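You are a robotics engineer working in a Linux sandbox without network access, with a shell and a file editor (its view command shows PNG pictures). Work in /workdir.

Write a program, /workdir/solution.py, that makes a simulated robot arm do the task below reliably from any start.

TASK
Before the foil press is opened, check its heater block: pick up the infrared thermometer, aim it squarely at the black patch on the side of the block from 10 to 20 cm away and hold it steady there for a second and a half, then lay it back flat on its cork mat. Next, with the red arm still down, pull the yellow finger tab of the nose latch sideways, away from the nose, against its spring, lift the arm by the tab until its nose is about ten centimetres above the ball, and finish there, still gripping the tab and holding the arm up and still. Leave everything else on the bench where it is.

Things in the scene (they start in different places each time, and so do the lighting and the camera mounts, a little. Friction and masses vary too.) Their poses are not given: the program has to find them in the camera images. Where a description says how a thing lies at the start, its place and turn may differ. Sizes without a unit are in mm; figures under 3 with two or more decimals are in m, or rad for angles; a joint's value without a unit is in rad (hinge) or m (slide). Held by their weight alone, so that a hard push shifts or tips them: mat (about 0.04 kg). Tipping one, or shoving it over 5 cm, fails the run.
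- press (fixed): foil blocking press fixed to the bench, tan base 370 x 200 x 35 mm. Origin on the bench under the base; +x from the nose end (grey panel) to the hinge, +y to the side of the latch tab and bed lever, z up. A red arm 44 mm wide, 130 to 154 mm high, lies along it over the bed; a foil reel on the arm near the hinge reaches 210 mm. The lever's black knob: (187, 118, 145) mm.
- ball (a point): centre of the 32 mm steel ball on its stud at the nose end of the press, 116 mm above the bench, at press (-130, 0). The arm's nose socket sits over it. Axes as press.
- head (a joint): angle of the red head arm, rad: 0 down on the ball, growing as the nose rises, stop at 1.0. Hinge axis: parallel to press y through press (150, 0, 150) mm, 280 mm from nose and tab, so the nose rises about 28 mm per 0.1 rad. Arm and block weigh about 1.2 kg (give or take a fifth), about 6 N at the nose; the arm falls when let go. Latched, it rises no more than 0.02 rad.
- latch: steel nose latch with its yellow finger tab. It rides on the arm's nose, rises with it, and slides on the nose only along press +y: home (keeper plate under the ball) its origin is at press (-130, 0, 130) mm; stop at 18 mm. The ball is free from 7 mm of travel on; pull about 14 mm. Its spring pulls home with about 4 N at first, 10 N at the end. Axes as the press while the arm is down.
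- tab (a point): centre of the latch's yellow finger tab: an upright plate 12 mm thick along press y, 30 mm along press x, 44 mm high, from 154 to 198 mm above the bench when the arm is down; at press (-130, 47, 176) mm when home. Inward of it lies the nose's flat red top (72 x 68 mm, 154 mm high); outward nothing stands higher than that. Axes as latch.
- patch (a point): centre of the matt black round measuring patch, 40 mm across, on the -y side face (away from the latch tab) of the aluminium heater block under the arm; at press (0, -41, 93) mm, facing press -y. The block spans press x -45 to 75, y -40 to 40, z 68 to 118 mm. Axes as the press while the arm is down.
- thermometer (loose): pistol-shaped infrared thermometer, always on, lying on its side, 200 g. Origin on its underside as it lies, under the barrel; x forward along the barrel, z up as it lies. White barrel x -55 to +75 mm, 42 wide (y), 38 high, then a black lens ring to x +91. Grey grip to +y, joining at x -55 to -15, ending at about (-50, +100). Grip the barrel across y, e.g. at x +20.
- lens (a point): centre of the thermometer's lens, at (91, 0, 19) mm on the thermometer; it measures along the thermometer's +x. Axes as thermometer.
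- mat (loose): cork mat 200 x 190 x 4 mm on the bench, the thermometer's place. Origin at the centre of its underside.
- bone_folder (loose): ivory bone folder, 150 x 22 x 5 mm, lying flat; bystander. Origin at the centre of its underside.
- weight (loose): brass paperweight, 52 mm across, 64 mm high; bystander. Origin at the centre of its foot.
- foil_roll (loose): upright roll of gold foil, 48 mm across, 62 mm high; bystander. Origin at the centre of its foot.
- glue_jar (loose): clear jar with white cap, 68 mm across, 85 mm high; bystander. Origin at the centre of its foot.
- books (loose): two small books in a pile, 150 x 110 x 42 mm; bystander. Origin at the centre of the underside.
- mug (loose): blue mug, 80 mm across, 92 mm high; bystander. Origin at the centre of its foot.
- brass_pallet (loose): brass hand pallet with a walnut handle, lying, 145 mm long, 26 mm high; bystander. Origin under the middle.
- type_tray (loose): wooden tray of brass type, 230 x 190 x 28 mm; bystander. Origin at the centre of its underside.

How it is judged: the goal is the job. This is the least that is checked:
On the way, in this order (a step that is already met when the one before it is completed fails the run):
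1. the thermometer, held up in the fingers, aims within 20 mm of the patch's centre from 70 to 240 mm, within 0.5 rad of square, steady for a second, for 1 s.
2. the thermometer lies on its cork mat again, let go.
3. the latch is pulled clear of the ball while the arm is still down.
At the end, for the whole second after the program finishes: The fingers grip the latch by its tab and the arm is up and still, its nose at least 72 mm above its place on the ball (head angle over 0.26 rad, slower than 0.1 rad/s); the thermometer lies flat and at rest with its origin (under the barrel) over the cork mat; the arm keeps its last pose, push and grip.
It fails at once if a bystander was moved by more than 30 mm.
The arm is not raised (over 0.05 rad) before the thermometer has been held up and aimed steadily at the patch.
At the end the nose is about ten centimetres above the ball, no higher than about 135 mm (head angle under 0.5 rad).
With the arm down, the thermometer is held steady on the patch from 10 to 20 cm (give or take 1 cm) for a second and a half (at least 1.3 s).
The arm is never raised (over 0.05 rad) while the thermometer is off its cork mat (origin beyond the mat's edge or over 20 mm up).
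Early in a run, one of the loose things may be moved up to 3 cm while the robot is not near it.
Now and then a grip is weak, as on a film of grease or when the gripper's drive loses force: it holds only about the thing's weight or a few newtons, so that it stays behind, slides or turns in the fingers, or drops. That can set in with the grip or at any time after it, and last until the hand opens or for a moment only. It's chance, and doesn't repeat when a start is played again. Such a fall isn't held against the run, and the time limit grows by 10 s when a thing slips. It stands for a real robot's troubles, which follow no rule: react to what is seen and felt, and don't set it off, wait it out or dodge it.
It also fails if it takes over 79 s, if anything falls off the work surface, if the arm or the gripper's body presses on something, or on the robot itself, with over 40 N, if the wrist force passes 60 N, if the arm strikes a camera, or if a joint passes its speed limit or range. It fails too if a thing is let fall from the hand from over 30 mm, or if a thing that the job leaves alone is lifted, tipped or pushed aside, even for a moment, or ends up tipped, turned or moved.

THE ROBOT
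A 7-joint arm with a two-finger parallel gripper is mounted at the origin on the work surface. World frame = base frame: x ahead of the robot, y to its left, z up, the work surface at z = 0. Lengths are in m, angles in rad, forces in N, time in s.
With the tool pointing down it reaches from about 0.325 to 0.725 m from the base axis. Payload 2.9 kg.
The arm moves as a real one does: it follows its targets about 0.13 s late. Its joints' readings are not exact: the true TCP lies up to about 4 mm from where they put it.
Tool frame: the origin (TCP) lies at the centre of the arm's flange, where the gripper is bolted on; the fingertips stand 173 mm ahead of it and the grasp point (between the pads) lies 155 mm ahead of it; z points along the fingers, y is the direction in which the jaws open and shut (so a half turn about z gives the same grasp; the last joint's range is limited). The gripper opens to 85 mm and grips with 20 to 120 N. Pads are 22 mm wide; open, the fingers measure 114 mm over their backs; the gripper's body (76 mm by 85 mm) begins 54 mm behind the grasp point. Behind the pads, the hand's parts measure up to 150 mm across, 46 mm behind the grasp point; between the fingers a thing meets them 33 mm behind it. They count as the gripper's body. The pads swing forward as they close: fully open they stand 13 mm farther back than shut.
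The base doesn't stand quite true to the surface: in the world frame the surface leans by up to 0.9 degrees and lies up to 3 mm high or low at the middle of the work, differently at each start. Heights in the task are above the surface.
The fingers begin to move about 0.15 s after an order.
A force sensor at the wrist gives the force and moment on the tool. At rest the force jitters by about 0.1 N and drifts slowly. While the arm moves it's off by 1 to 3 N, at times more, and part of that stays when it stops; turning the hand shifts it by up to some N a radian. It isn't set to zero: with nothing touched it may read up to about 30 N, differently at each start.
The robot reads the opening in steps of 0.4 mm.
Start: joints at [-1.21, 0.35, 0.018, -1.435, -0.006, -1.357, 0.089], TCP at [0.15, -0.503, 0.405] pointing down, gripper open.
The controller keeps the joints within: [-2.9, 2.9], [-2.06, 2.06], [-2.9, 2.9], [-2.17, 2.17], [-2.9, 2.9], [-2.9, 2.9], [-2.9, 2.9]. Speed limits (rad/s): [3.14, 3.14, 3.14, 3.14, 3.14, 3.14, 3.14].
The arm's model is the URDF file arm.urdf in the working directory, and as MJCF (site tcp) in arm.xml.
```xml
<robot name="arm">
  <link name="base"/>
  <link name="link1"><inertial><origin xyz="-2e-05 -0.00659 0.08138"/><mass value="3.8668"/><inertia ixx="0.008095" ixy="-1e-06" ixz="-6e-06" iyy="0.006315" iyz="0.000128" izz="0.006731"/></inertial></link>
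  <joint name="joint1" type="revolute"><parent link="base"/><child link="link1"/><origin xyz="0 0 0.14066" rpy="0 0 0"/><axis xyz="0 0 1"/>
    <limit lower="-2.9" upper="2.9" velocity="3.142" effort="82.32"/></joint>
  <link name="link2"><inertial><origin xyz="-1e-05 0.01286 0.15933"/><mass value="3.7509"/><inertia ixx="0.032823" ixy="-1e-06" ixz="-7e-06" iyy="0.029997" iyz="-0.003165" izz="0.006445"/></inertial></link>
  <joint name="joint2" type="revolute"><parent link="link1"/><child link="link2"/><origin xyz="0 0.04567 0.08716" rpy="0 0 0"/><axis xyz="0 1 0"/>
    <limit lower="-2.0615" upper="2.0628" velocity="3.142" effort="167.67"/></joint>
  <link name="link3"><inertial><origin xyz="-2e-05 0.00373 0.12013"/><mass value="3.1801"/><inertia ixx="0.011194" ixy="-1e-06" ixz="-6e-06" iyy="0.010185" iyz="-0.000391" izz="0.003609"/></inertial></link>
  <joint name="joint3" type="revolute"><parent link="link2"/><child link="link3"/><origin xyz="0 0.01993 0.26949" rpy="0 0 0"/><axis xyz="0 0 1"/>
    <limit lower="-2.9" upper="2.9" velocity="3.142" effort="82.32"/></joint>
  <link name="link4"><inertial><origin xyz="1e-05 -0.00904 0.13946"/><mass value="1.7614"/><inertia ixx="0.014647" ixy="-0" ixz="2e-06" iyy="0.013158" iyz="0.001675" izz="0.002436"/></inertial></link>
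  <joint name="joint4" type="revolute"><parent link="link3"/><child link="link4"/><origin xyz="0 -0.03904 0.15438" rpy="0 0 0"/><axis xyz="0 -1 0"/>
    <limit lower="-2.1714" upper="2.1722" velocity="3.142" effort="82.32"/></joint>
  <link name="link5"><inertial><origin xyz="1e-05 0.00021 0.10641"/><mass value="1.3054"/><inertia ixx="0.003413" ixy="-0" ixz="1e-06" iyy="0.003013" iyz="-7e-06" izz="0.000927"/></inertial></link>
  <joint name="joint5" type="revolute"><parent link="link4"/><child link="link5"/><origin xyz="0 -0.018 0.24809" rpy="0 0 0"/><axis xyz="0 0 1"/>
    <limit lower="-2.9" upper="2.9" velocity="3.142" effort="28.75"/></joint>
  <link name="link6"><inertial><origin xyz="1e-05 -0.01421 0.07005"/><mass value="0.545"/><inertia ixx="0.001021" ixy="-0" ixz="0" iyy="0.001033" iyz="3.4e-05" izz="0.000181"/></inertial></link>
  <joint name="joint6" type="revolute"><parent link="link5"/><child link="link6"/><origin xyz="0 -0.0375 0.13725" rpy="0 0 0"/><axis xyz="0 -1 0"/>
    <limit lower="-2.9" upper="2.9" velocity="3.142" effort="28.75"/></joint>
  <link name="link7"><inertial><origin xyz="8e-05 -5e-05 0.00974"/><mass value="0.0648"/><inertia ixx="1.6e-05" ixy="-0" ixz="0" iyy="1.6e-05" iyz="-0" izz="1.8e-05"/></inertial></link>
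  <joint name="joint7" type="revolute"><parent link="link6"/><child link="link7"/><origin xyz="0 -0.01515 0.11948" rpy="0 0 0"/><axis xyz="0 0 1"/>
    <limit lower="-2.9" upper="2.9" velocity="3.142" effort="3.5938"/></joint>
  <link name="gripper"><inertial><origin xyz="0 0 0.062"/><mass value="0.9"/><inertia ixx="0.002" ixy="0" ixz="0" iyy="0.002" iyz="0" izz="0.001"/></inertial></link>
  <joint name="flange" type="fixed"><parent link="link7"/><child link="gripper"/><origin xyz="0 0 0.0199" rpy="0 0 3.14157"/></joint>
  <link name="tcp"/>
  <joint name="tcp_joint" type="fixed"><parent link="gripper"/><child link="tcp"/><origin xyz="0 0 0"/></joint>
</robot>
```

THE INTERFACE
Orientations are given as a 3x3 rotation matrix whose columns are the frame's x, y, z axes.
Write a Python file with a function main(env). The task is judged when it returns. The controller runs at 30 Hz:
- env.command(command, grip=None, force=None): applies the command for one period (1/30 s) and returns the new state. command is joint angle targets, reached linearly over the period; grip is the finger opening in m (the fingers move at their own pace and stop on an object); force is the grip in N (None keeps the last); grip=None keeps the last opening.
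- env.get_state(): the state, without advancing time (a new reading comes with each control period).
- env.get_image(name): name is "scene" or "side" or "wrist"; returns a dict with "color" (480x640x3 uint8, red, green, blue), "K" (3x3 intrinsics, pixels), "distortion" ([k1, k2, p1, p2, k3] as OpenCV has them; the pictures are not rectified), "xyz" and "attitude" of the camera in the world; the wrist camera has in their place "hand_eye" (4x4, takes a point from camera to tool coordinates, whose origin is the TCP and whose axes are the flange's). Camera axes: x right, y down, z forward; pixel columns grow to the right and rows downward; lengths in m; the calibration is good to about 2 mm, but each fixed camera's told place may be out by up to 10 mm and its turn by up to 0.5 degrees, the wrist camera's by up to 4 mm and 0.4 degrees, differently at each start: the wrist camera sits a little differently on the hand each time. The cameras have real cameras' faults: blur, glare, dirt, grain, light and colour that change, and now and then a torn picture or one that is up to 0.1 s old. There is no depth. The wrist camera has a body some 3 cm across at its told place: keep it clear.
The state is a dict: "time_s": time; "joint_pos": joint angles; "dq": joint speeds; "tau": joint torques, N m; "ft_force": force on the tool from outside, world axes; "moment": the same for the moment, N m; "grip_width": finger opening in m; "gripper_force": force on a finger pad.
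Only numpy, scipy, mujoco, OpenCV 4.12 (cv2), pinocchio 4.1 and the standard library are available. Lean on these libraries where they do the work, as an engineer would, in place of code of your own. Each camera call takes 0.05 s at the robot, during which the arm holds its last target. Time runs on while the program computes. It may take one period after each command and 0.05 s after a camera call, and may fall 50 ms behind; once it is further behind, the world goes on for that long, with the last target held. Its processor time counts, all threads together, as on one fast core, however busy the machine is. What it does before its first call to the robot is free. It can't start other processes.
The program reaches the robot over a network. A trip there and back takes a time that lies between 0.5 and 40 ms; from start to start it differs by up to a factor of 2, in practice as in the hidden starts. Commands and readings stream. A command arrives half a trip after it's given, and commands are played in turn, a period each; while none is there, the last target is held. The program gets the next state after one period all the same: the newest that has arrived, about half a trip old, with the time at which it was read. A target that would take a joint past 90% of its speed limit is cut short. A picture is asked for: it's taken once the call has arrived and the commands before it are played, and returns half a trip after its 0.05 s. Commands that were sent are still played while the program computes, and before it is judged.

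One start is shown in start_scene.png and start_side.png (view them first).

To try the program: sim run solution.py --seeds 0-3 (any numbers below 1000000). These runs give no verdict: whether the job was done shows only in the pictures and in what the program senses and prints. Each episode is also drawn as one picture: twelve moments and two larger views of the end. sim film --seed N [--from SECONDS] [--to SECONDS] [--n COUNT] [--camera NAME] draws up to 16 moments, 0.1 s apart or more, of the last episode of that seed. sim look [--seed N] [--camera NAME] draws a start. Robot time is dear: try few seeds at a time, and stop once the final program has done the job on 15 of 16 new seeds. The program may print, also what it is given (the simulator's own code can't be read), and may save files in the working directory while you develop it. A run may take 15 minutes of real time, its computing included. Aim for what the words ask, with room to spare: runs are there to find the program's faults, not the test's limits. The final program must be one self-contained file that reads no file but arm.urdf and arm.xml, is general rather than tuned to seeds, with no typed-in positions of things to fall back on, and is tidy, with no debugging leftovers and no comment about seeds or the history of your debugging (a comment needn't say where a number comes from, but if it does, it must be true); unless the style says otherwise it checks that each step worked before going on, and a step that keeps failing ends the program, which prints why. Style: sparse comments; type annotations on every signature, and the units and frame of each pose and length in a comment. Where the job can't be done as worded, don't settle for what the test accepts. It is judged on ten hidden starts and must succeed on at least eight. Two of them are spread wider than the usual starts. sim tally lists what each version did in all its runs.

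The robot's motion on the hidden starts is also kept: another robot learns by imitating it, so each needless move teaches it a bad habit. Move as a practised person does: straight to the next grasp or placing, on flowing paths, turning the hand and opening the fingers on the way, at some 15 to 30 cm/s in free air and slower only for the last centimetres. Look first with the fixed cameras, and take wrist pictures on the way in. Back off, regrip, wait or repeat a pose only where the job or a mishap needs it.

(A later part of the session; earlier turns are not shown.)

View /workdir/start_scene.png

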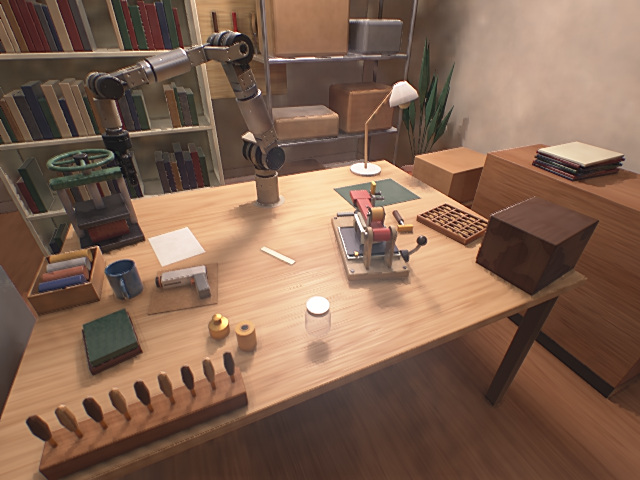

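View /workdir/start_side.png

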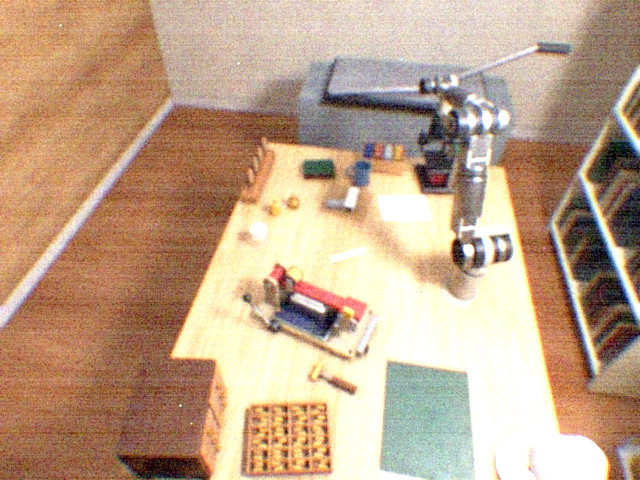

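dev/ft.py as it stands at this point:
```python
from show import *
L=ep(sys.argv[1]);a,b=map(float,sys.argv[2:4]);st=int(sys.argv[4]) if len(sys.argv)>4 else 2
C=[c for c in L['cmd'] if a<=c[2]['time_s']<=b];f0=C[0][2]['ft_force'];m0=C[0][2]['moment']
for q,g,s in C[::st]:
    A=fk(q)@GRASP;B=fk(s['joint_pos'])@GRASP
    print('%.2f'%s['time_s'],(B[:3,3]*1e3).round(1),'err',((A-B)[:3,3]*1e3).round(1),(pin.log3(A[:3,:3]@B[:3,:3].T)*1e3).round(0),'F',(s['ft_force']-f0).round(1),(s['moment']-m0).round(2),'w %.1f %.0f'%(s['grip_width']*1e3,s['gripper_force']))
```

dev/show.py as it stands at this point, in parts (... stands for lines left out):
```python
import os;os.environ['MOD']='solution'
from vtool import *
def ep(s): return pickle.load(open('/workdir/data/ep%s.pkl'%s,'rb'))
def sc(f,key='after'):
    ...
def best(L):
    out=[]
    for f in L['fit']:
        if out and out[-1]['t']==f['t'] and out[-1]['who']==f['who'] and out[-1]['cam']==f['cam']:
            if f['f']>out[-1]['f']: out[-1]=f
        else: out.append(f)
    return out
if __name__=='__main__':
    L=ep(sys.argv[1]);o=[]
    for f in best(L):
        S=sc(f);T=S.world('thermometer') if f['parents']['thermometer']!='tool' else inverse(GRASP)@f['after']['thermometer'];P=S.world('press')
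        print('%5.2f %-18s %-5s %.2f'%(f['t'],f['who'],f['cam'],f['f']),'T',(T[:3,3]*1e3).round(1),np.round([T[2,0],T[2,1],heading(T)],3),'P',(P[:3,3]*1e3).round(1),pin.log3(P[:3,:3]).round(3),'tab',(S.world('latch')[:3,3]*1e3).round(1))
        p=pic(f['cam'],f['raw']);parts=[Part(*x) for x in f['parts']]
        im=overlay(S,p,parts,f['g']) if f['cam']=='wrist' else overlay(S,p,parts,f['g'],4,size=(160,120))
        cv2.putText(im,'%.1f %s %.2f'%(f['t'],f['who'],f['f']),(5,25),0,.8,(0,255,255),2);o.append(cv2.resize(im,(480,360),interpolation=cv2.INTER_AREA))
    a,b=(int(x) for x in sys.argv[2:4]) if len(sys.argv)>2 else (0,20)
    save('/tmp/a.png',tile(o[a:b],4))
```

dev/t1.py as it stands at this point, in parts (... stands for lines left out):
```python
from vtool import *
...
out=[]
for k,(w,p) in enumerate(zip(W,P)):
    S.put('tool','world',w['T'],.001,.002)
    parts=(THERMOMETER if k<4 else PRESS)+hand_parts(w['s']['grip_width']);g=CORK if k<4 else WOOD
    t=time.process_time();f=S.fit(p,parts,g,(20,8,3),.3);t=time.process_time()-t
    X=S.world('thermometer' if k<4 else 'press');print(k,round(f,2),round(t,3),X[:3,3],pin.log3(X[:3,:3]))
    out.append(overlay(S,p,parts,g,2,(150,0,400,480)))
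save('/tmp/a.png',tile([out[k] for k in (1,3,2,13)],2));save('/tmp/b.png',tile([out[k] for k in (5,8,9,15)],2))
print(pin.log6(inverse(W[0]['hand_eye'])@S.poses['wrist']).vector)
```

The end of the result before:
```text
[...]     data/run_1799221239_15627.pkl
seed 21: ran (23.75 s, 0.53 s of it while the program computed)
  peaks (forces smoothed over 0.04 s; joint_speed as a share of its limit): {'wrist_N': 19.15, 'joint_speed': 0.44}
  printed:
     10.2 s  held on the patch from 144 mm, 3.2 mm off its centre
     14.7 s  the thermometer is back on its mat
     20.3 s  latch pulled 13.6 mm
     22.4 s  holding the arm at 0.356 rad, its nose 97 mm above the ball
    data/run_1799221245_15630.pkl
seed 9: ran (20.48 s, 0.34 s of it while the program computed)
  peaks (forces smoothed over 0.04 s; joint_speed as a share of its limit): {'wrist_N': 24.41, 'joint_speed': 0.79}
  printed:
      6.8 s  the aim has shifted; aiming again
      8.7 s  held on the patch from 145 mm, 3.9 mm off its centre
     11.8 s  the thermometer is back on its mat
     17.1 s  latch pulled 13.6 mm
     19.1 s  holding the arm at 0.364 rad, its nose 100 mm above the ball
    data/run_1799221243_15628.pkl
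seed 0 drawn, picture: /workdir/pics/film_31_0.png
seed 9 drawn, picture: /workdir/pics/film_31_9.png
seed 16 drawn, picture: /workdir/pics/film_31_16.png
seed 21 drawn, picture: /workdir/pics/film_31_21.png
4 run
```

```bash
cd /workdir/dev; export OMP_NUM_THREADS=1 OPENBLAS_NUM_THREADS=1; for s in 0 16 21 9; do echo == $s; python show.py $s; python - <<E
from show import *
L=ep($s);B=best(L);o=[]
for k in (3,5,8,10,-7,-3,-1):
    f=B[k];im=overlay(sc(f),pic(f['cam'],f['raw']),[Part(*x) for x in f['parts']],f['g'])[:,160:];cv2.putText(im,'%.1f %s'%(f['t'],f['who']),(5,25),0,.8,(0,255,255),2);o.append(im)
save('/tmp/r$s.png',tile(o,1))
E
done; python -c "
import cv2,numpy as np
im=np.hstack([cv2.imread('/tmp/r%d.png'%s) for s in (0,16,21,9)]);cv2.imwrite('/tmp/a.png',im[:1920]);cv2.imwrite('/tmp/b.png',im[1920:])"
```

View /tmp/a.png

View /tmp/b.png

```text
== 0
 0.05 survey             wrist 0.89 T [500.   0.   0.] [0. 0. 0.] P [500.   0.   0.] [0. 0. 0.] tab [370.  47. 176.]
 0.11 survey             side  0.64 T [500.   -0.   -1.3] [-0.001 -0.    -0.   ] P [520.2 144.1  -1.4] [-0.     0.001 -0.199] tab [402.3 215.9 174.7]
 0.16 survey             scene 0.64 T [500.    0.   -0.1] [-0.001  0.001 -0.   ] P [517.9 149.5   0.1] [ 0.001  0.001 -0.192] tab [399.4 220.3 176.3]
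 2.14 sight_thermometer  wrist 0.70 T [ 555.6 -399.2    1.6] [-0.007  0.015  0.865] P [517.4 149.8   0.1] [ 0.002  0.003 -0.192] tab [399.2 220.4 176.5]
 2.56 sight_thermometer  wrist 0.77 T [ 555.8 -399.5    1.5] [ 0.002 -0.001  0.855] P [517.5 149.7   0. ] [ 0.002  0.002 -0.192] tab [399.3 220.3 176.4]
 3.45 anchor_cameras     wrist 0.49 T [ 554.9 -400.1    1. ] [0.006 0.003 0.851] P [518.1 150.    0.1] [ 0.005  0.001 -0.192] tab [399.5 220.  176.6]
 3.50 anchor_cameras     scene 0.52 T [ 554.9 -400.1    1.1] [0.006 0.003 0.851] P [519.1 149.9  -0. ] [ 0.005  0.001 -0.192] tab [400.5 219.9 176.3]
 3.56 anchor_cameras     side  0.78 T [ 554.9 -400.1    1. ] [0.007 0.004 0.851] P [522.9 150.2   0.6] [ 0.006  0.001 -0.193] tab [404.3 220.2 177. ]
 4.51 sight_held         wrist 0.52 T [15.9 -0.1 23.2] [-0.011  0.    -3.14 ] P [522.8 150.1   0.7] [ 0.006  0.001 -0.193] tab [404.2 220.1 177.2]
 6.49 sight_held         wrist 0.39 T [15.9 -0.1 23.2] [-0.011  0.    -3.14 ] P [522.8 150.1   0.7] [ 0.006  0.001 -0.193] tab [404.2 220.1 177.2]
 6.49 sight_held*        wrist 0.58 T [11.8 -0.2 21.7] [-0.148 -0.037 -3.126] P [522.8 150.1   0.8] [ 0.006  0.001 -0.193] tab [404.2 220.1 177.2]
 7.34 sight_held         wrist 0.65 T [11.9 -0.4 21.8] [-0.146 -0.038 -3.124] P [522.8 150.1   0.8] [ 0.006  0.001 -0.193] tab [404.2 220.1 177.2]
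 7.86 sight_held         wrist 0.60 T [11.9 -0.4 21.9] [-0.146 -0.039 -3.124] P [522.8 150.1   0.8] [ 0.006  0.001 -0.193] tab [404.2 220.1 177.2]
 8.38 sight_held         wrist 0.63 T [11.9 -0.4 22. ] [-0.145 -0.04  -3.124] P [522.8 150.1   0.8] [ 0.006  0.001 -0.193] tab [404.2 220.1 177.2]
 8.90 sight_held         wrist 0.64 T [11.8 -0.4 22.1] [-0.145 -0.041 -3.124] P [522.8 150.1   0.8] [ 0.006  0.001 -0.193] tab [404.2 220.1 177.2]
10.56 sight_held         wrist 0.61 T [11.8 -0.3 22. ] [-0.15  -0.039 -3.127] P [522.8 150.1   0.8] [ 0.006  0.001 -0.193] tab [404.2 220.1 177.2]
12.54 sight_thermometer  wrist 0.58 T [ 553.5 -400.8   -0.3] [0.006 0.015 0.845] P [522.7 150.2   1. ] [ 0.006  0.001 -0.193] tab [404.3 220.1 177.6]
15.73 sight_press        wrist 0.45 T [ 553.5 -400.7   -0.4] [0.008 0.017 0.845] P [524.7 154.1   4.9] [ 0.015 -0.002 -0.173] tab [404.2 220.2 181.6]
16.15 sight_press        wrist 0.47 T [ 553.5 -400.7   -0.4] [0.008 0.017 0.845] P [522.9 150.6  -0.3] [ 0.017 -0.002 -0.177] tab [402.5 216.9 176.4]
17.03 sight_press        wrist 0.47 T [ 553.5 -400.7   -0.3] [0.008 0.016 0.845] P [523.2 149.    1.4] [ 0.012 -0.004 -0.183] tab [402.9 216.9 177.5]
18.26 sight_head*        wrist 0.45 T [ 553.5 -400.7   -0.3] [0.008 0.016 0.845] P [523.2 148.9   1.3] [ 0.011 -0.004 -0.182] tab [405.3 229.9 177.3]
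20.07 sight_head*        wrist 0.52 T [ 553.5 -400.7   -0.3] [0.008 0.016 0.845] P [522.9 148.9   1.1] [ 0.011 -0.003 -0.183] tab [431.6 226.6 273.5]
20.32 sight_head*        wrist 0.52 T [ 553.5 -400.7   -0.3] [0.007 0.016 0.845] P [522.7 149.    1. ] [ 0.012 -0.002 -0.183] tab [431.7 226.5 273.6]
== 16
 0.05 survey             wrist 0.89 T [500.   0.   0.] [0. 0. 0.] P [500.   0.   0.] [0. 0. 0.] tab [370.  47. 176.]
 0.11 survey             side  0.56 T [500.   -0.   -0.4] [ 0.003  0.002 -0.   ] P [552.8 257.4   0.2] [ 0.002 -0.003 -0.069] tab [425.7 313.  175.8]
 0.16 survey             scene 0.64 T [500.   -0.   -0.4] [ 0.002  0.001 -0.   ] P [553.7 264.    0.1] [ 0.001 -0.002 -0.066] tab [426.8 319.2 175.9]
 2.23 sight_thermometer  wrist 0.81 T [ 503.6 -284.7    5.6] [-0.013  0.006  1.155] P [553.3 263.9  -0.2] [-0.001 -0.001 -0.066] tab [426.6 319.5 175.7]
 2.64 sight_thermometer  wrist 0.82 T [ 503.4 -285.4    7. ] [-0.002  0.006  1.149] P [553.1 263.9  -0.1] [-0.     0.    -0.066] tab [426.5 319.5 175.9]
 3.73 anchor_cameras     wrist 0.66 T [ 504. -285.    6.] [0.001 0.004 1.151] P [552.8 264.    1.7] [ 0.     0.002 -0.066] tab [426.6 319.5 177.9]
 3.78 anchor_cameras     scene 0.79 T [ 504.  -285.     5.9] [0.002 0.006 1.151] P [549.9 268.1   2.8] [ 0.002  0.003 -0.068] tab [423.9 323.4 179.4]
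 3.84 anchor_cameras     side  0.28 T [ 504.  -285.     5.9] [0.002 0.006 1.151] P [549.9 268.1   2.8] [ 0.002  0.003 -0.068] tab [423.9 323.4 179.4]
 4.76 sight_held         wrist 0.71 T [16.4  0.2 23.7] [ 0.006 -0.008  3.135] P [549.9 268.1   3. ] [ 0.002  0.003 -0.068] tab [423.9 323.4 179.4]
 6.78 sight_held         wrist 0.68 T [16.3  0.3 23.7] [-0.001 -0.013  3.135] P [549.9 268.    3. ] [ 0.002  0.003 -0.068] tab [423.9 323.4 179.4]
 7.30 sight_held         wrist 0.68 T [16.2  0.4 23.7] [-0.004 -0.017  3.135] P [549.9 268.    3. ] [ 0.002  0.003 -0.068] tab [423.9 323.3 179.4]
 7.83 sight_held         wrist 0.69 T [16.2  0.5 23.7] [-0.006 -0.021  3.135] P [549.9 268.    3. ] [ 0.002  0.003 -0.068] tab [423.9 323.3 179.4]
 8.34 sight_held         wrist 0.70 T [16.1  0.5 23.8] [-0.007 -0.023  3.134] P [549.9 268.    3. ] [ 0.002  0.003 -0.068] tab [423.9 323.3 179.4]
 9.87 sight_held         wrist 0.65 T [16.2  0.8 23.8] [-0.003 -0.03   3.129] P [550. 268.   3.] [ 0.002  0.003 -0.068] tab [423.9 323.3 179.4]
11.15 sight_thermometer  wrist 0.72 T [ 504.  -285.2    6.5] [0.006 0.017 1.154] P [550.  268.    3.4] [ 0.003  0.004 -0.068] tab [424.1 323.2 180. ]
14.20 sight_press        wrist 0.57 T [ 504.  -285.2    6.5] [0.008 0.017 1.154] P [538.6 272.7   1.1] [ 0.007 -0.    -0.053] tab [411.2 325.4 177.4]
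14.62 sight_press        wrist 0.45 T [ 504.  -285.2    6.5] [0.007 0.017 1.154] P [536.6 271.1  -2.8] [ 0.004  0.    -0.057] tab [409.5 324.7 173.4]
15.54 sight_press        wrist 0.45 T [ 504.  -285.2    6.5] [0.007 0.016 1.154] P [538.  270.3  -0.5] [-0.    -0.003 -0.06 ] tab [410.6 325.  175.1]
16.70 sight_head*        wrist 0.45 T [ 504.  -285.2    6.5] [0.007 0.016 1.154] P [538.2 270.2  -0.4] [-0.001 -0.004 -0.059] tab [411.3 337.4 175.6]
18.48 sight_head*        wrist 0.49 T [ 504.  -285.2    6.5] [0.007 0.016 1.154] P [537.9 270.1  -0.6] [-0.001 -0.001 -0.06 ] tab [437.5 340.7 269.7]
18.73 sight_head*        wrist 0.49 T [ 504.  -285.2    6.5] [0.006 0.016 1.154] P [537.6 270.1  -0.7] [-0.001  0.    -0.061] tab [437.5 340.6 269.3]
== 21
 0.05 survey             wrist 1.00 T [500.   0.   0.] [0. 0. 0.] P [500.   0.   0.] [0. 0. 0.] tab [370.  47. 176.]
 0.16 survey             side  0.60 T [500.   -0.   -1.5] [-0.003 -0.002 -0.   ] P [575.  269.1  -2.3] [-0.003  0.003 -0.273] tab [463.1 349.7 173.9]
 0.21 survey             scene 0.56 T [500.    0.   -0.5] [-0.004 -0.001 -0.   ] P [578.5 269.2  -1.2] [-0.002  0.004 -0.27 ] tab [466.5 349.4 175.1]
 2.24 sight_thermometer  wrist 0.73 T [ 501.7 -274.3    0.5] [ 0.003 -0.005 -1.898] P [578.4 269.3  -1.4] [-0.001  0.004 -0.27 ] tab [466.5 349.4 175. ]
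 2.66 sight_thermometer  wrist 0.72 T [ 498.5 -277.4    5.9] [-0.003 -0.    -1.906] P [578.7 269.2  -1. ] [-0.002  0.004 -0.27 ] tab [466.6 349.3 175.4]
 3.61 anchor_cameras     wrist 0.68 T [ 499.2 -276.7    6.1] [ 0.003 -0.003 -1.907] P [578.8 268.9   0.2] [-0.003  0.003 -0.27 ] tab [466.8 349.3 176.4]
 3.67 anchor_cameras     scene 0.63 T [ 499.1 -276.8    6.1] [ 0.002 -0.003 -1.907] P [581.6 275.5   0.6] [-0.002  0.003 -0.271] tab [469.6 355.9 176.9]
 3.72 anchor_cameras     side  0.74 T [ 499.1 -276.8    6.1] [ 0.003 -0.003 -1.907] P [580.6 276.5   0. ] [-0.003  0.003 -0.271] tab [468.6 357.  176.2]
 4.66 sight_held         wrist 0.70 T [-16.2  -0.2  21.9] [ 0.004 -0.    -0.002] P [580.6 276.5   0. ] [-0.003  0.003 -0.271] tab [468.6 357.  176.2]
 8.61 sight_held         wrist 0.59 T [-16.1  -0.3  22.1] [-0.001  0.001 -0.001] P [580.6 276.4   0.1] [-0.003  0.003 -0.271] tab [468.5 357.  176.3]
 9.12 sight_held         wrist 0.54 T [-14.5  -0.3  22.3] [-0.004  0.002 -0.001] P [580.6 276.4   0.1] [-0.003  0.003 -0.271] tab [468.6 357.  176.3]
 9.65 sight_held         wrist 0.56 T [-14.5  -0.3  22.4] [-0.008  0.003  0.   ] P [580.6 276.4   0.1] [-0.003  0.003 -0.271] tab [468.5 357.  176.3]
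10.17 sight_held         wrist 0.54 T [-14.5  -0.4  22.6] [-0.013  0.003  0.001] P [580.5 276.4   0.2] [-0.003  0.003 -0.271] tab [468.5 357.  176.3]
13.38 sight_held         wrist 0.52 T [-14.4  -0.2  22.7] [-0.015  0.002 -0.001] P [580.5 276.4   0.2] [-0.003  0.003 -0.271] tab [468.5 357.  176.4]
14.68 sight_thermometer  wrist 0.72 T [ 499.9 -275.9    6.7] [ 0.    -0.001 -1.907] P [580.6 276.4   0.3] [-0.003  0.003 -0.271] tab [468.5 357.  176.5]
17.89 sight_press        wrist 0.54 T [ 500.  -275.8    6.7] [-0.     0.    -1.907] P [579.6 273.7   1.3] [-0.003  0.001 -0.245] tab [465.1 351.3 177.2]
18.32 sight_press        wrist 0.45 T [ 500.  -275.9    6.7] [ 0.001  0.001 -1.907] P [578.2 273.   -3.9] [-0.007  0.001 -0.246] tab [463.8 351.4 171.7]
19.20 sight_press        wrist 0.48 T [ 500.  -275.9    6.7] [ 0.001  0.002 -1.908] P [578.5 272.1  -1.2] [-0.013 -0.    -0.248] tab [464.2 351.8 173.9]
20.32 sight_head*        wrist 0.49 T [ 500.  -275.9    6.7] [ 0.001  0.001 -1.908] P [578.4 272.2  -1.2] [-0.013  0.    -0.247] tab [467.5 365.1 172.9]
22.14 sight_head*        wrist 0.47 T [ 500.  -275.9    6.6] [ 0.001  0.    -1.908] P [578.  272.1  -1.6] [-0.011  0.004 -0.25 ] tab [495.8 363.3 271.1]
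22.38 sight_head*        wrist 0.48 T [ 500.  -275.9    6.6] [ 0.001 -0.001 -1.909] P [577.8 272.2  -1.7] [-0.01   0.005 -0.251] tab [495.5 363.2 269.9]
== 9
 0.05 survey             wrist 0.97 T [500.   0.   0.] [0. 0. 0.] P [500.   0.   0.] [0. 0. 0.] tab [370.  47. 176.]
 0.16 survey             side  0.55 T [500.   -0.   -1.7] [-0.001 -0.003 -0.   ] P [558.1 202.3  -2.4] [-0.003  0.001  0.055] tab [425.9 242.6 173.7]
 0.21 survey             scene 0.61 T [500.    0.   -1.5] [-0.002 -0.004 -0.   ] P [553.6 199.9  -2.3] [-0.003  0.002  0.056] tab [421.5 240.3 173.9]
 2.61 sight_thermometer  wrist 0.63 T [ 591.6 -224.9   -5.7] [-0.003 -0.     1.338] P [553.5 200.1  -2.9] [-0.002  0.002  0.056] tab [421.5 240.2 173.3]
 3.02 sight_thermometer  wrist 0.83 T [ 587.1 -228.9    1.9] [0.005 0.011 1.323] P [553.4 200.2  -2.1] [-0.002  0.003  0.056] tab [421.5 240.2 174.2]
 4.05 anchor_cameras     wrist 0.59 T [ 587.9 -227.7    1.2] [-0.003  0.007  1.328] P [552.7 200.4  -2.9] [-0.001  0.005  0.056] tab [421.2 240.3 173.7]
 4.10 anchor_cameras     scene 0.90 T [ 587.9 -227.7    1.2] [-0.003  0.006  1.328] P [553.4 198.7  -3. ] [-0.001  0.005  0.056] tab [421.9 238.5 173.6]
 4.15 anchor_cameras     side  0.84 T [ 587.9 -227.7    1.2] [-0.003  0.006  1.328] P [553.6 198.6  -2.9] [-0.001  0.005  0.056] tab [422.1 238.4 173.7]
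 5.11 sight_held         wrist 0.50 T [13.7 -0.7 23.3] [-0.041 -0.006 -3.139] P [553.6 198.4  -2.8] [-0.001  0.005  0.056] tab [422.  238.3 173.8]
 6.76 sight_held         wrist 0.65 T [11.9 -1.2 22.7] [-0.117 -0.007 -3.129] P [553.6 198.4  -2.9] [-0.001  0.005  0.056] tab [422.  238.3 173.7]
 7.15 sight_held         wrist 0.70 T [11.8 -1.2 22.2] [-0.125 -0.007 -3.129] P [553.6 198.5  -3. ] [-0.001  0.005  0.056] tab [422.  238.3 173.6]
 7.67 sight_held         wrist 0.72 T [11.8 -1.2 21.9] [-0.126 -0.006 -3.129] P [553.6 198.5  -3. ] [-0.001  0.005  0.056] tab [422.  238.3 173.6]
 8.18 sight_held         wrist 0.70 T [11.8 -1.2 21.8] [-0.126 -0.006 -3.13 ] P [553.6 198.5  -3.1] [-0.001  0.005  0.056] tab [422.  238.4 173.6]
 8.71 sight_held         wrist 0.68 T [11.7 -1.2 21.7] [-0.129 -0.006 -3.13 ] P [553.6 198.5  -3.1] [-0.001  0.005  0.056] tab [422.  238.4 173.6]
 9.86 sight_held         wrist 0.69 T [12.2 -1.3 21.5] [-0.118 -0.01  -3.127] P [553.6 198.6  -3.1] [-0.001  0.005  0.056] tab [422.  238.4 173.5]
11.78 sight_thermometer  wrist 0.47 T [ 587.6 -226.9   -0.3] [ 0.011 -0.001  1.344] P [553.7 198.6  -2.8] [-0.     0.005  0.056] tab [422.1 238.3 173.8]
14.47 sight_press        wrist 0.54 T [ 587.6 -226.8   -0.3] [0.013 0.    1.344] P [555.6 195.6  -0.9] [0.007 0.003 0.057] tab [423.6 233.9 175.8]
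14.89 sight_press        wrist 0.44 T [ 587.6 -226.8   -0.3] [ 0.012 -0.001  1.344] P [553.6 193.8  -6.9] [0.006 0.001 0.062] tab [421.1 231.8 169.5]
15.78 sight_press        wrist 0.50 T [ 587.6 -226.8   -0.3] [ 0.011 -0.001  1.344] P [553.6 192.5  -3.7] [-0.002  0.002  0.054] tab [421.6 232.9 172.5]
17.06 sight_head*        wrist 0.51 T [ 587.6 -226.9   -0.3] [ 0.011 -0.001  1.344] P [553.3 192.3  -3.9] [-0.004  0.004  0.054] tab [420.8 246.5 171.5]
18.88 sight_head*        wrist 0.56 T [ 587.6 -226.9   -0.3] [ 0.011 -0.001  1.344] P [553.1 192.3  -4. ] [-0.003  0.006  0.054] tab [448.1 251.9 268.6]
19.12 sight_head*        wrist 0.55 T [ 587.6 -226.8   -0.3] [ 0.011 -0.     1.344] P [552.9 192.3  -4.2] [-0.003  0.007  0.053] tab [449.  251.9 270.2]
```

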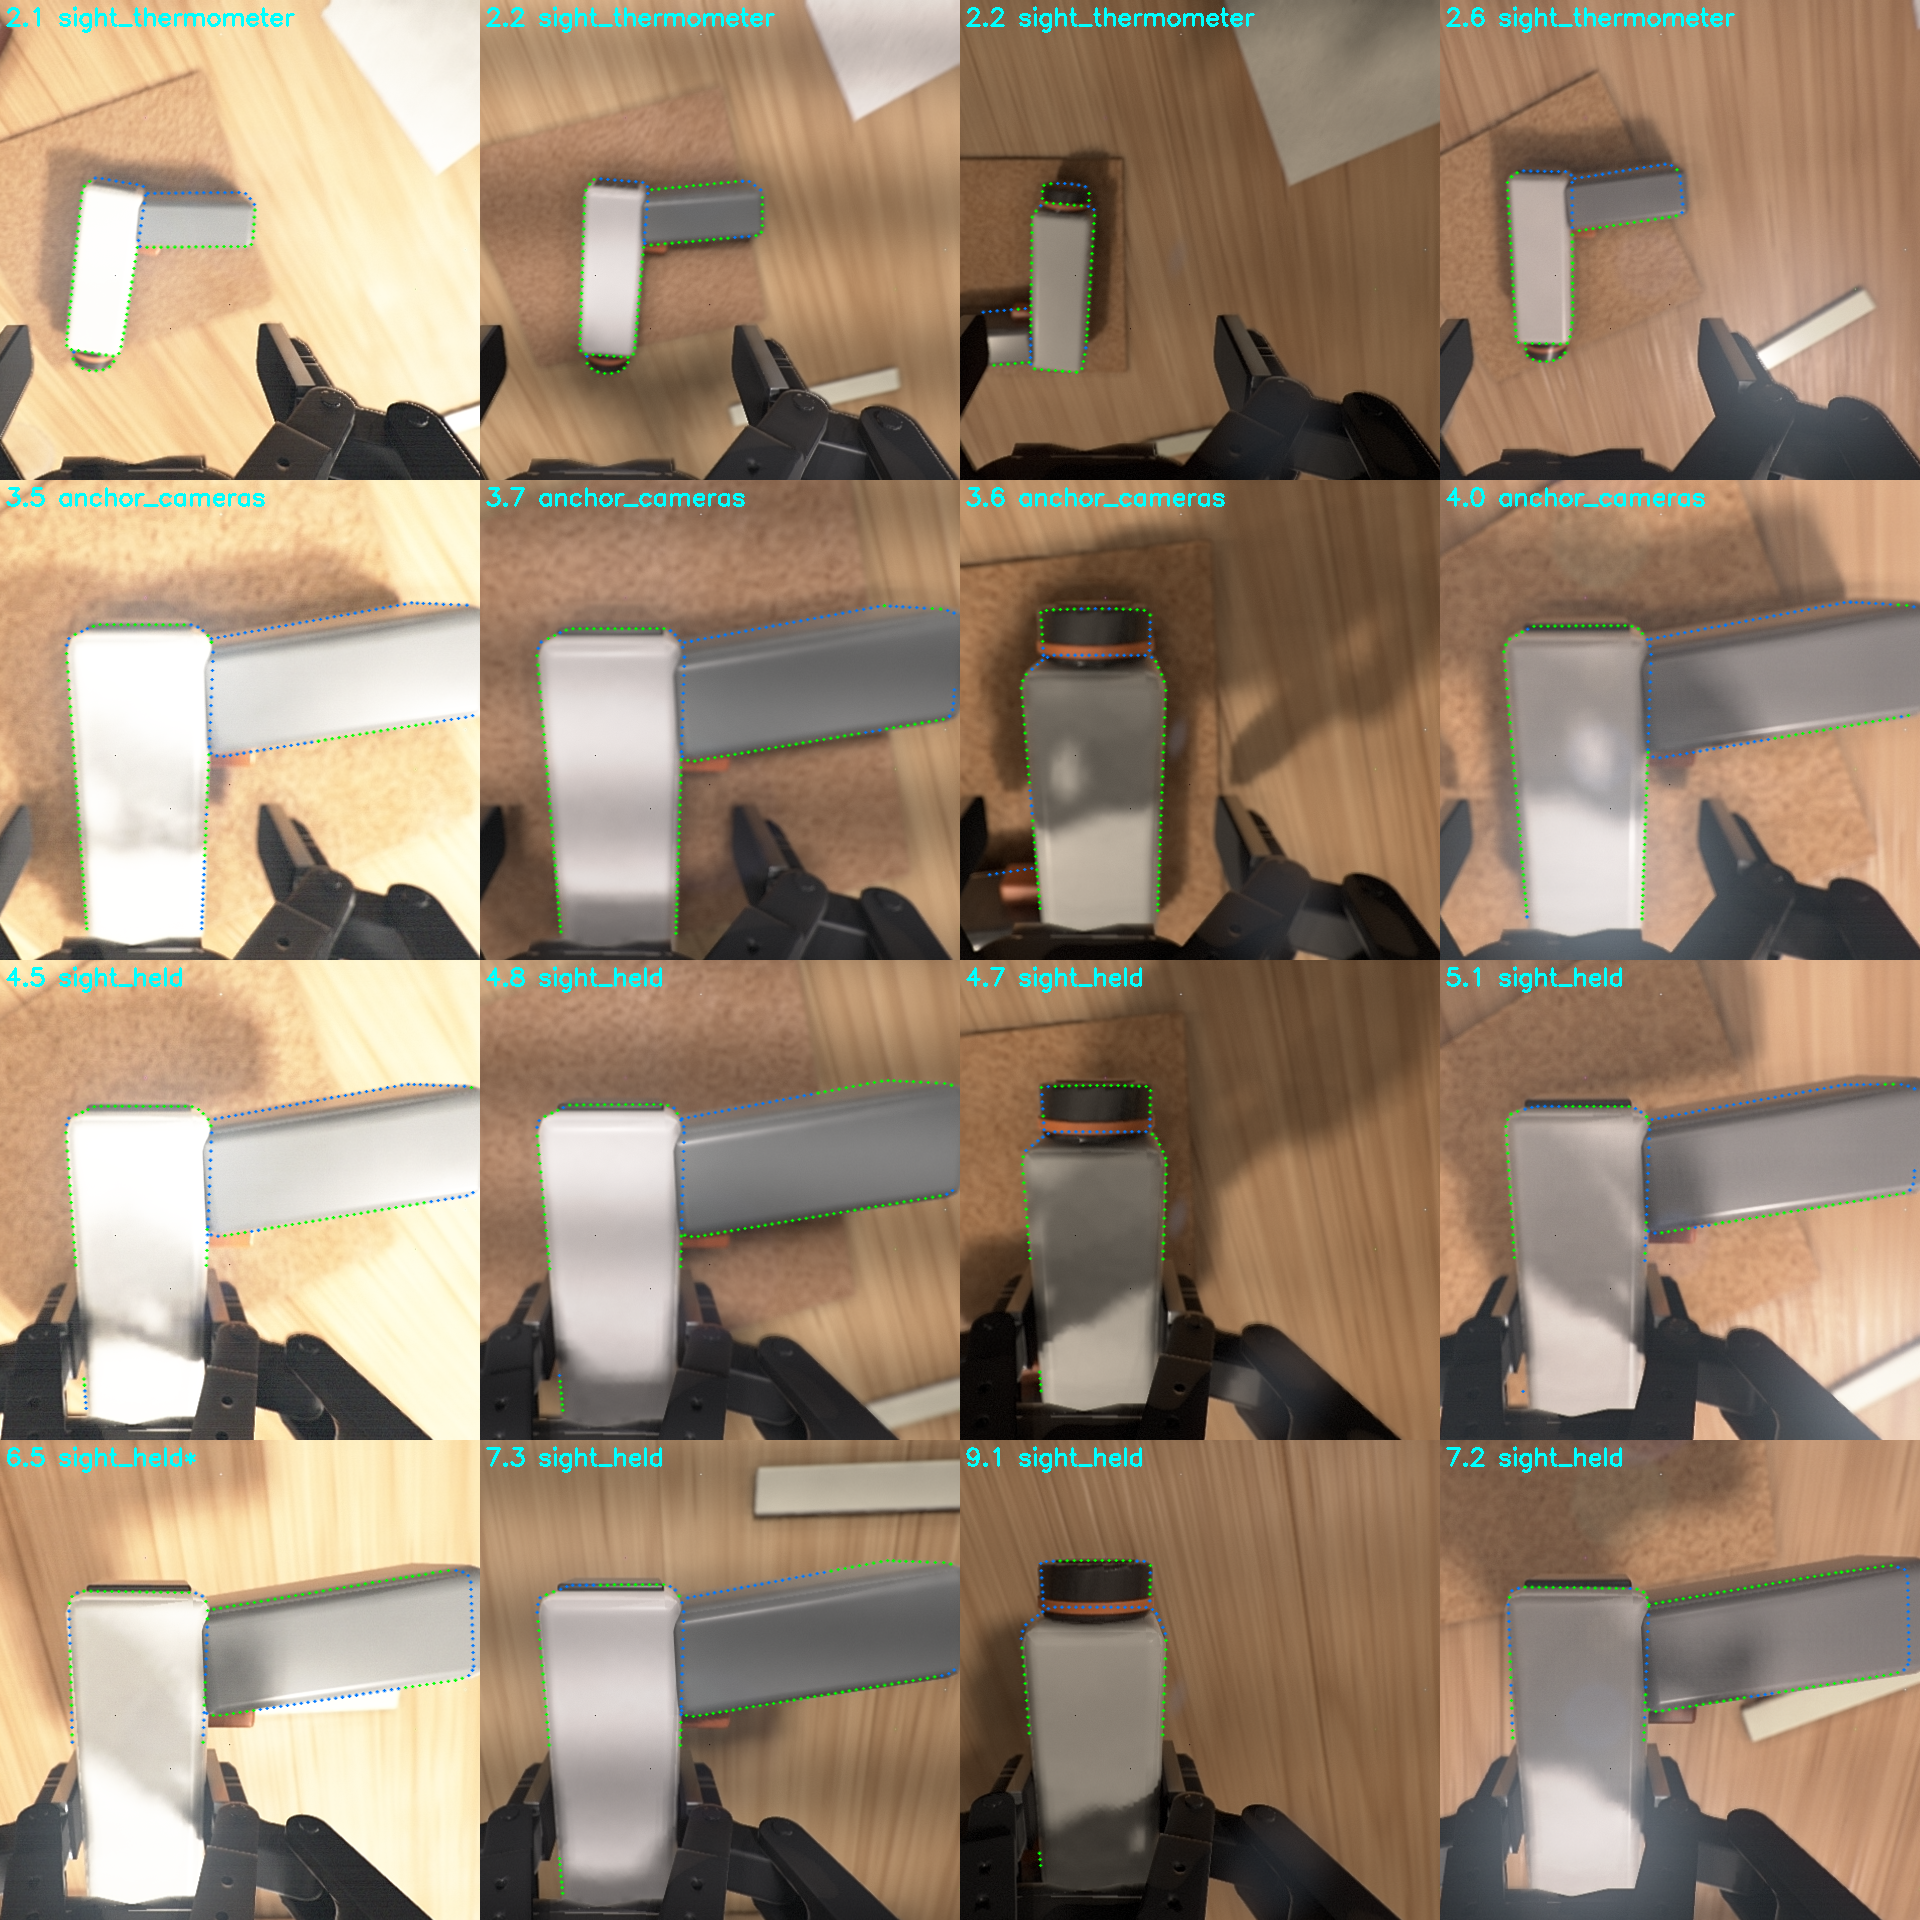

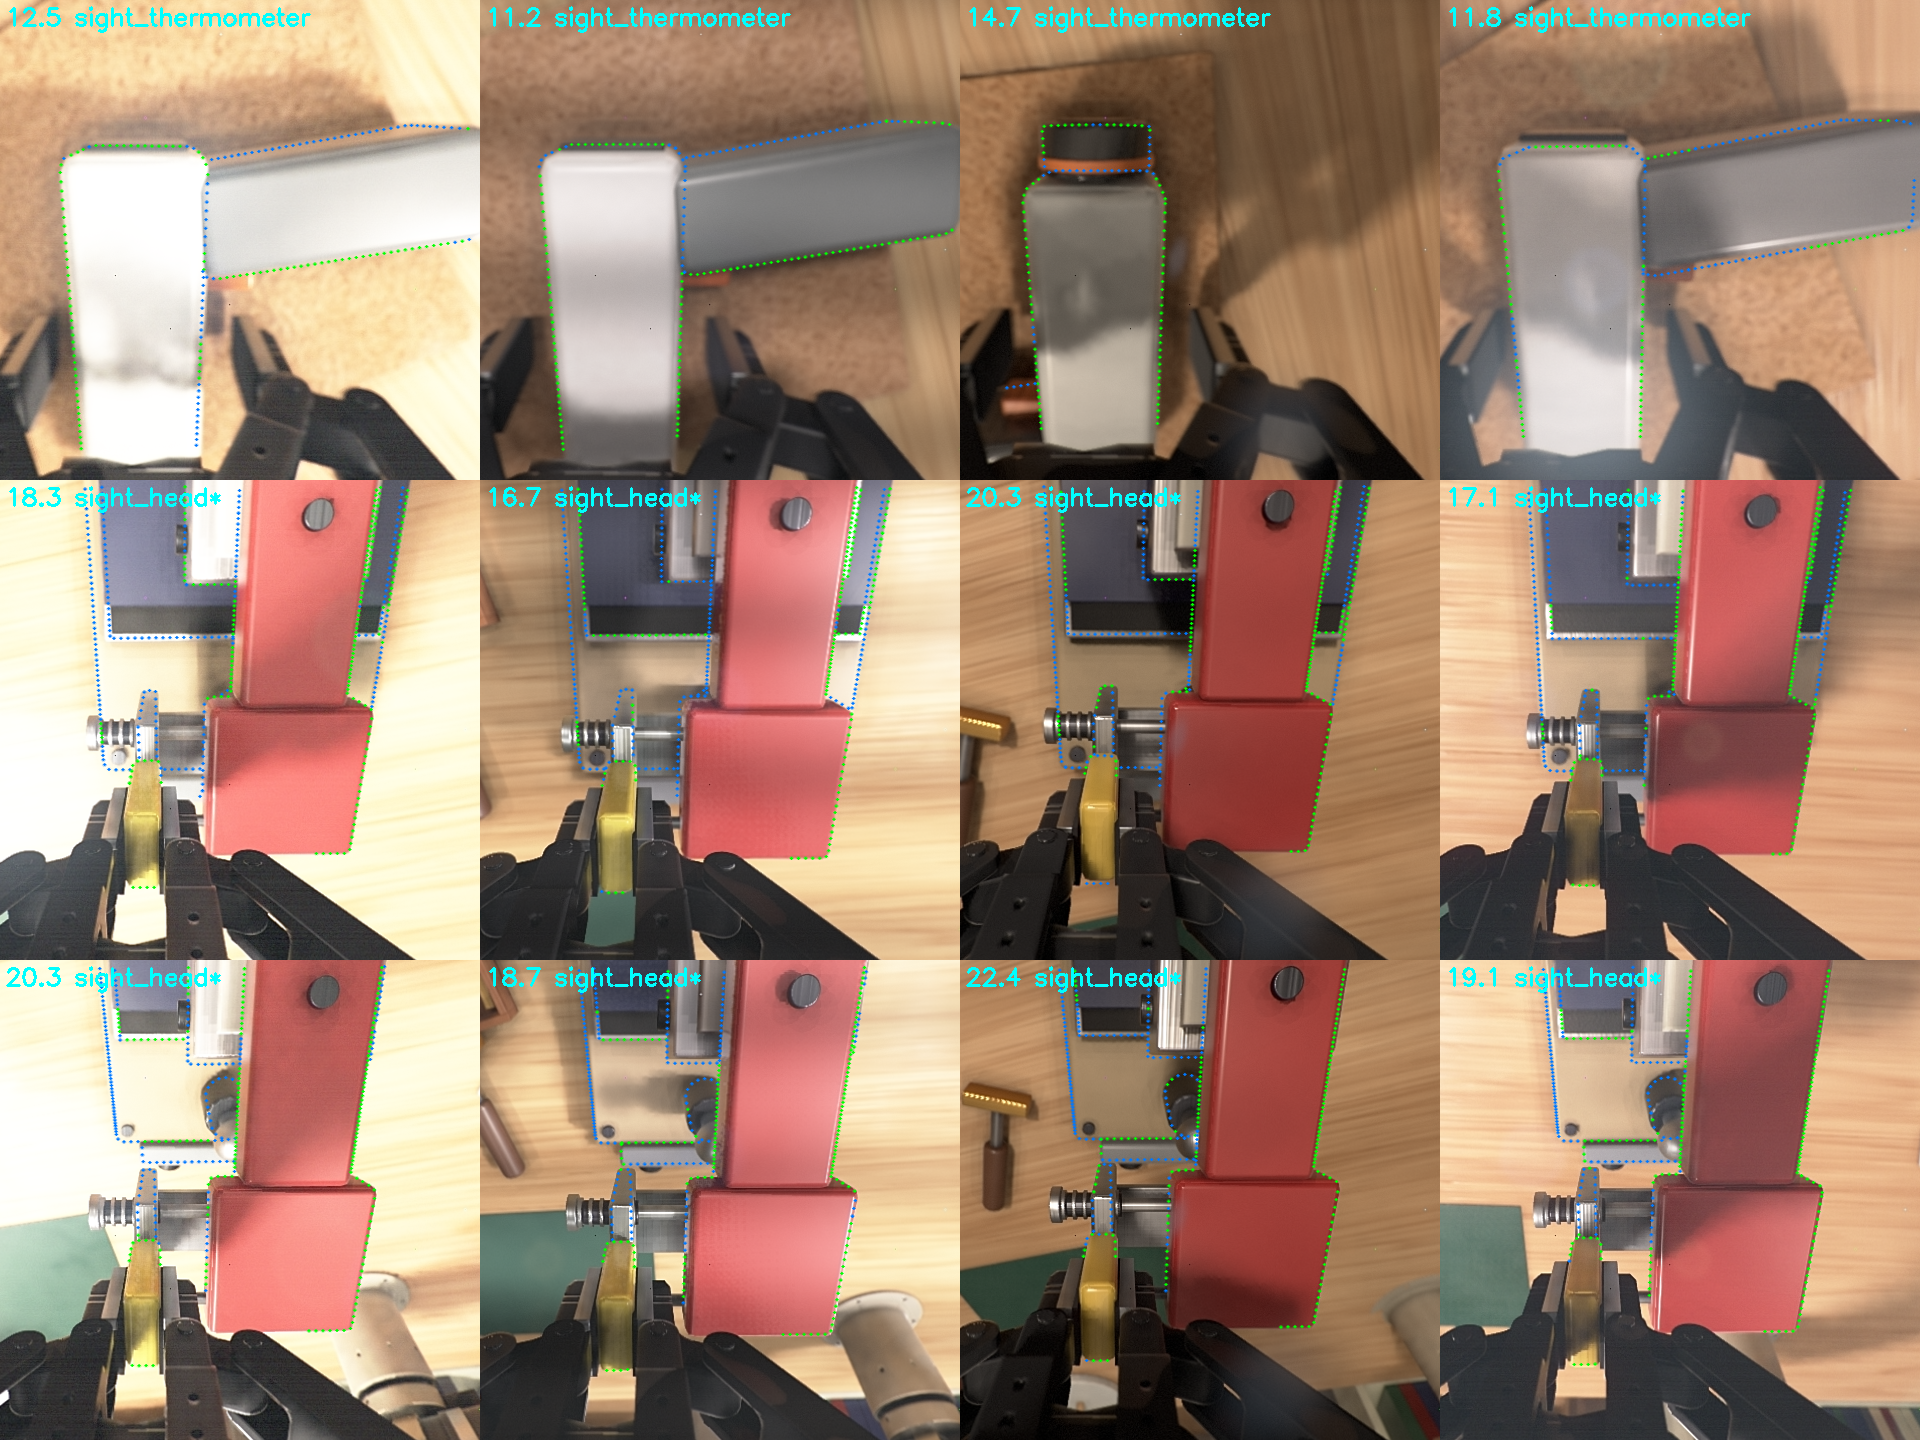

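```bash
cd /workdir/dev; export OMP_NUM_THREADS=1 OPENBLAS_NUM_THREADS=1; cat > an.py <<'E'
from show import *
o=[]
BODY=[Part('tool',cylinder(2,(2,70),(0,0),38),BLACK,13)]
for s in (3,0,16,21,9):
    for f in ep(s)['fit']:
        if f['who']=='anchor_cameras' and f['cam']!='wrist':
            o.append(overlay(sc(f),pic(f['cam'],f['raw']),[Part(*x) for x in f['parts']]+BODY,f['g'],4,size=(110,120)))
save('/tmp/a.png',tile(o,4))
E
python an.py; python ft.py 9 0 19 1 | awk 'NR%1==0' > /tmp/ft9.txt; python - <<'E'
from show import *
L=ep(9);Q=np.array([c[0] for c in L['cmd']]);t=np.array([c[2]['time_s'] for c in L['cmd']]);dq=np.array([c[2]['dq'] for c in L['cmd']])
i=abs(dq).max(1).argmax();print(t[i],dq[i]);print(np.c_[t[i-12:i+5],np.diff(Q[i-13:i+5],axis=0)*30,dq[i-12:i+5,6]].round(2))
E
```

View /tmp/a.png

```text
16.175 [-0.0051 -0.0046  0.0218  0.0219  0.0109 -0.015   2.489 ]
[[15.72  0.    0.    0.    0.    0.    0.    0.   -0.  ]
 [15.81  0.    0.    0.    0.    0.    0.    0.    0.  ]
 [15.84  0.    0.    0.    0.    0.    0.    0.    0.  ]
 [15.88  0.    0.    0.    0.    0.    0.    0.    0.  ]
 [15.91  0.    0.    0.    0.    0.    0.    0.   -0.  ]
 [15.94  0.    0.    0.    0.    0.    0.    0.   -0.  ]
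 [15.98  0.    0.    0.    0.    0.    0.    0.    0.  ]
 [16.01  0.    0.    0.    0.    0.    0.    0.   -0.  ]
 [16.04  0.    0.    0.    0.    0.    0.    0.   -0.  ]
 [16.08  0.    0.    0.    0.    0.    0.    0.   -0.  ]
 [16.11  0.    0.    0.    0.    0.    0.    0.    0.  ]
 [16.14  0.    0.    0.    0.    0.    0.    0.   -0.  ]
 [16.18  0.    0.    0.    0.    0.    0.    0.    2.49]
 [16.21  0.    0.    0.    0.    0.    0.    0.    0.07]
 [16.24  0.    0.    0.    0.    0.    0.    0.    0.02]
 [16.27  0.05  0.02 -0.04  0.02  0.01 -0.    0.01  0.02]
 [16.31  0.06  0.02 -0.03  0.03  0.01 -0.01  0.03 -0.01]]
```

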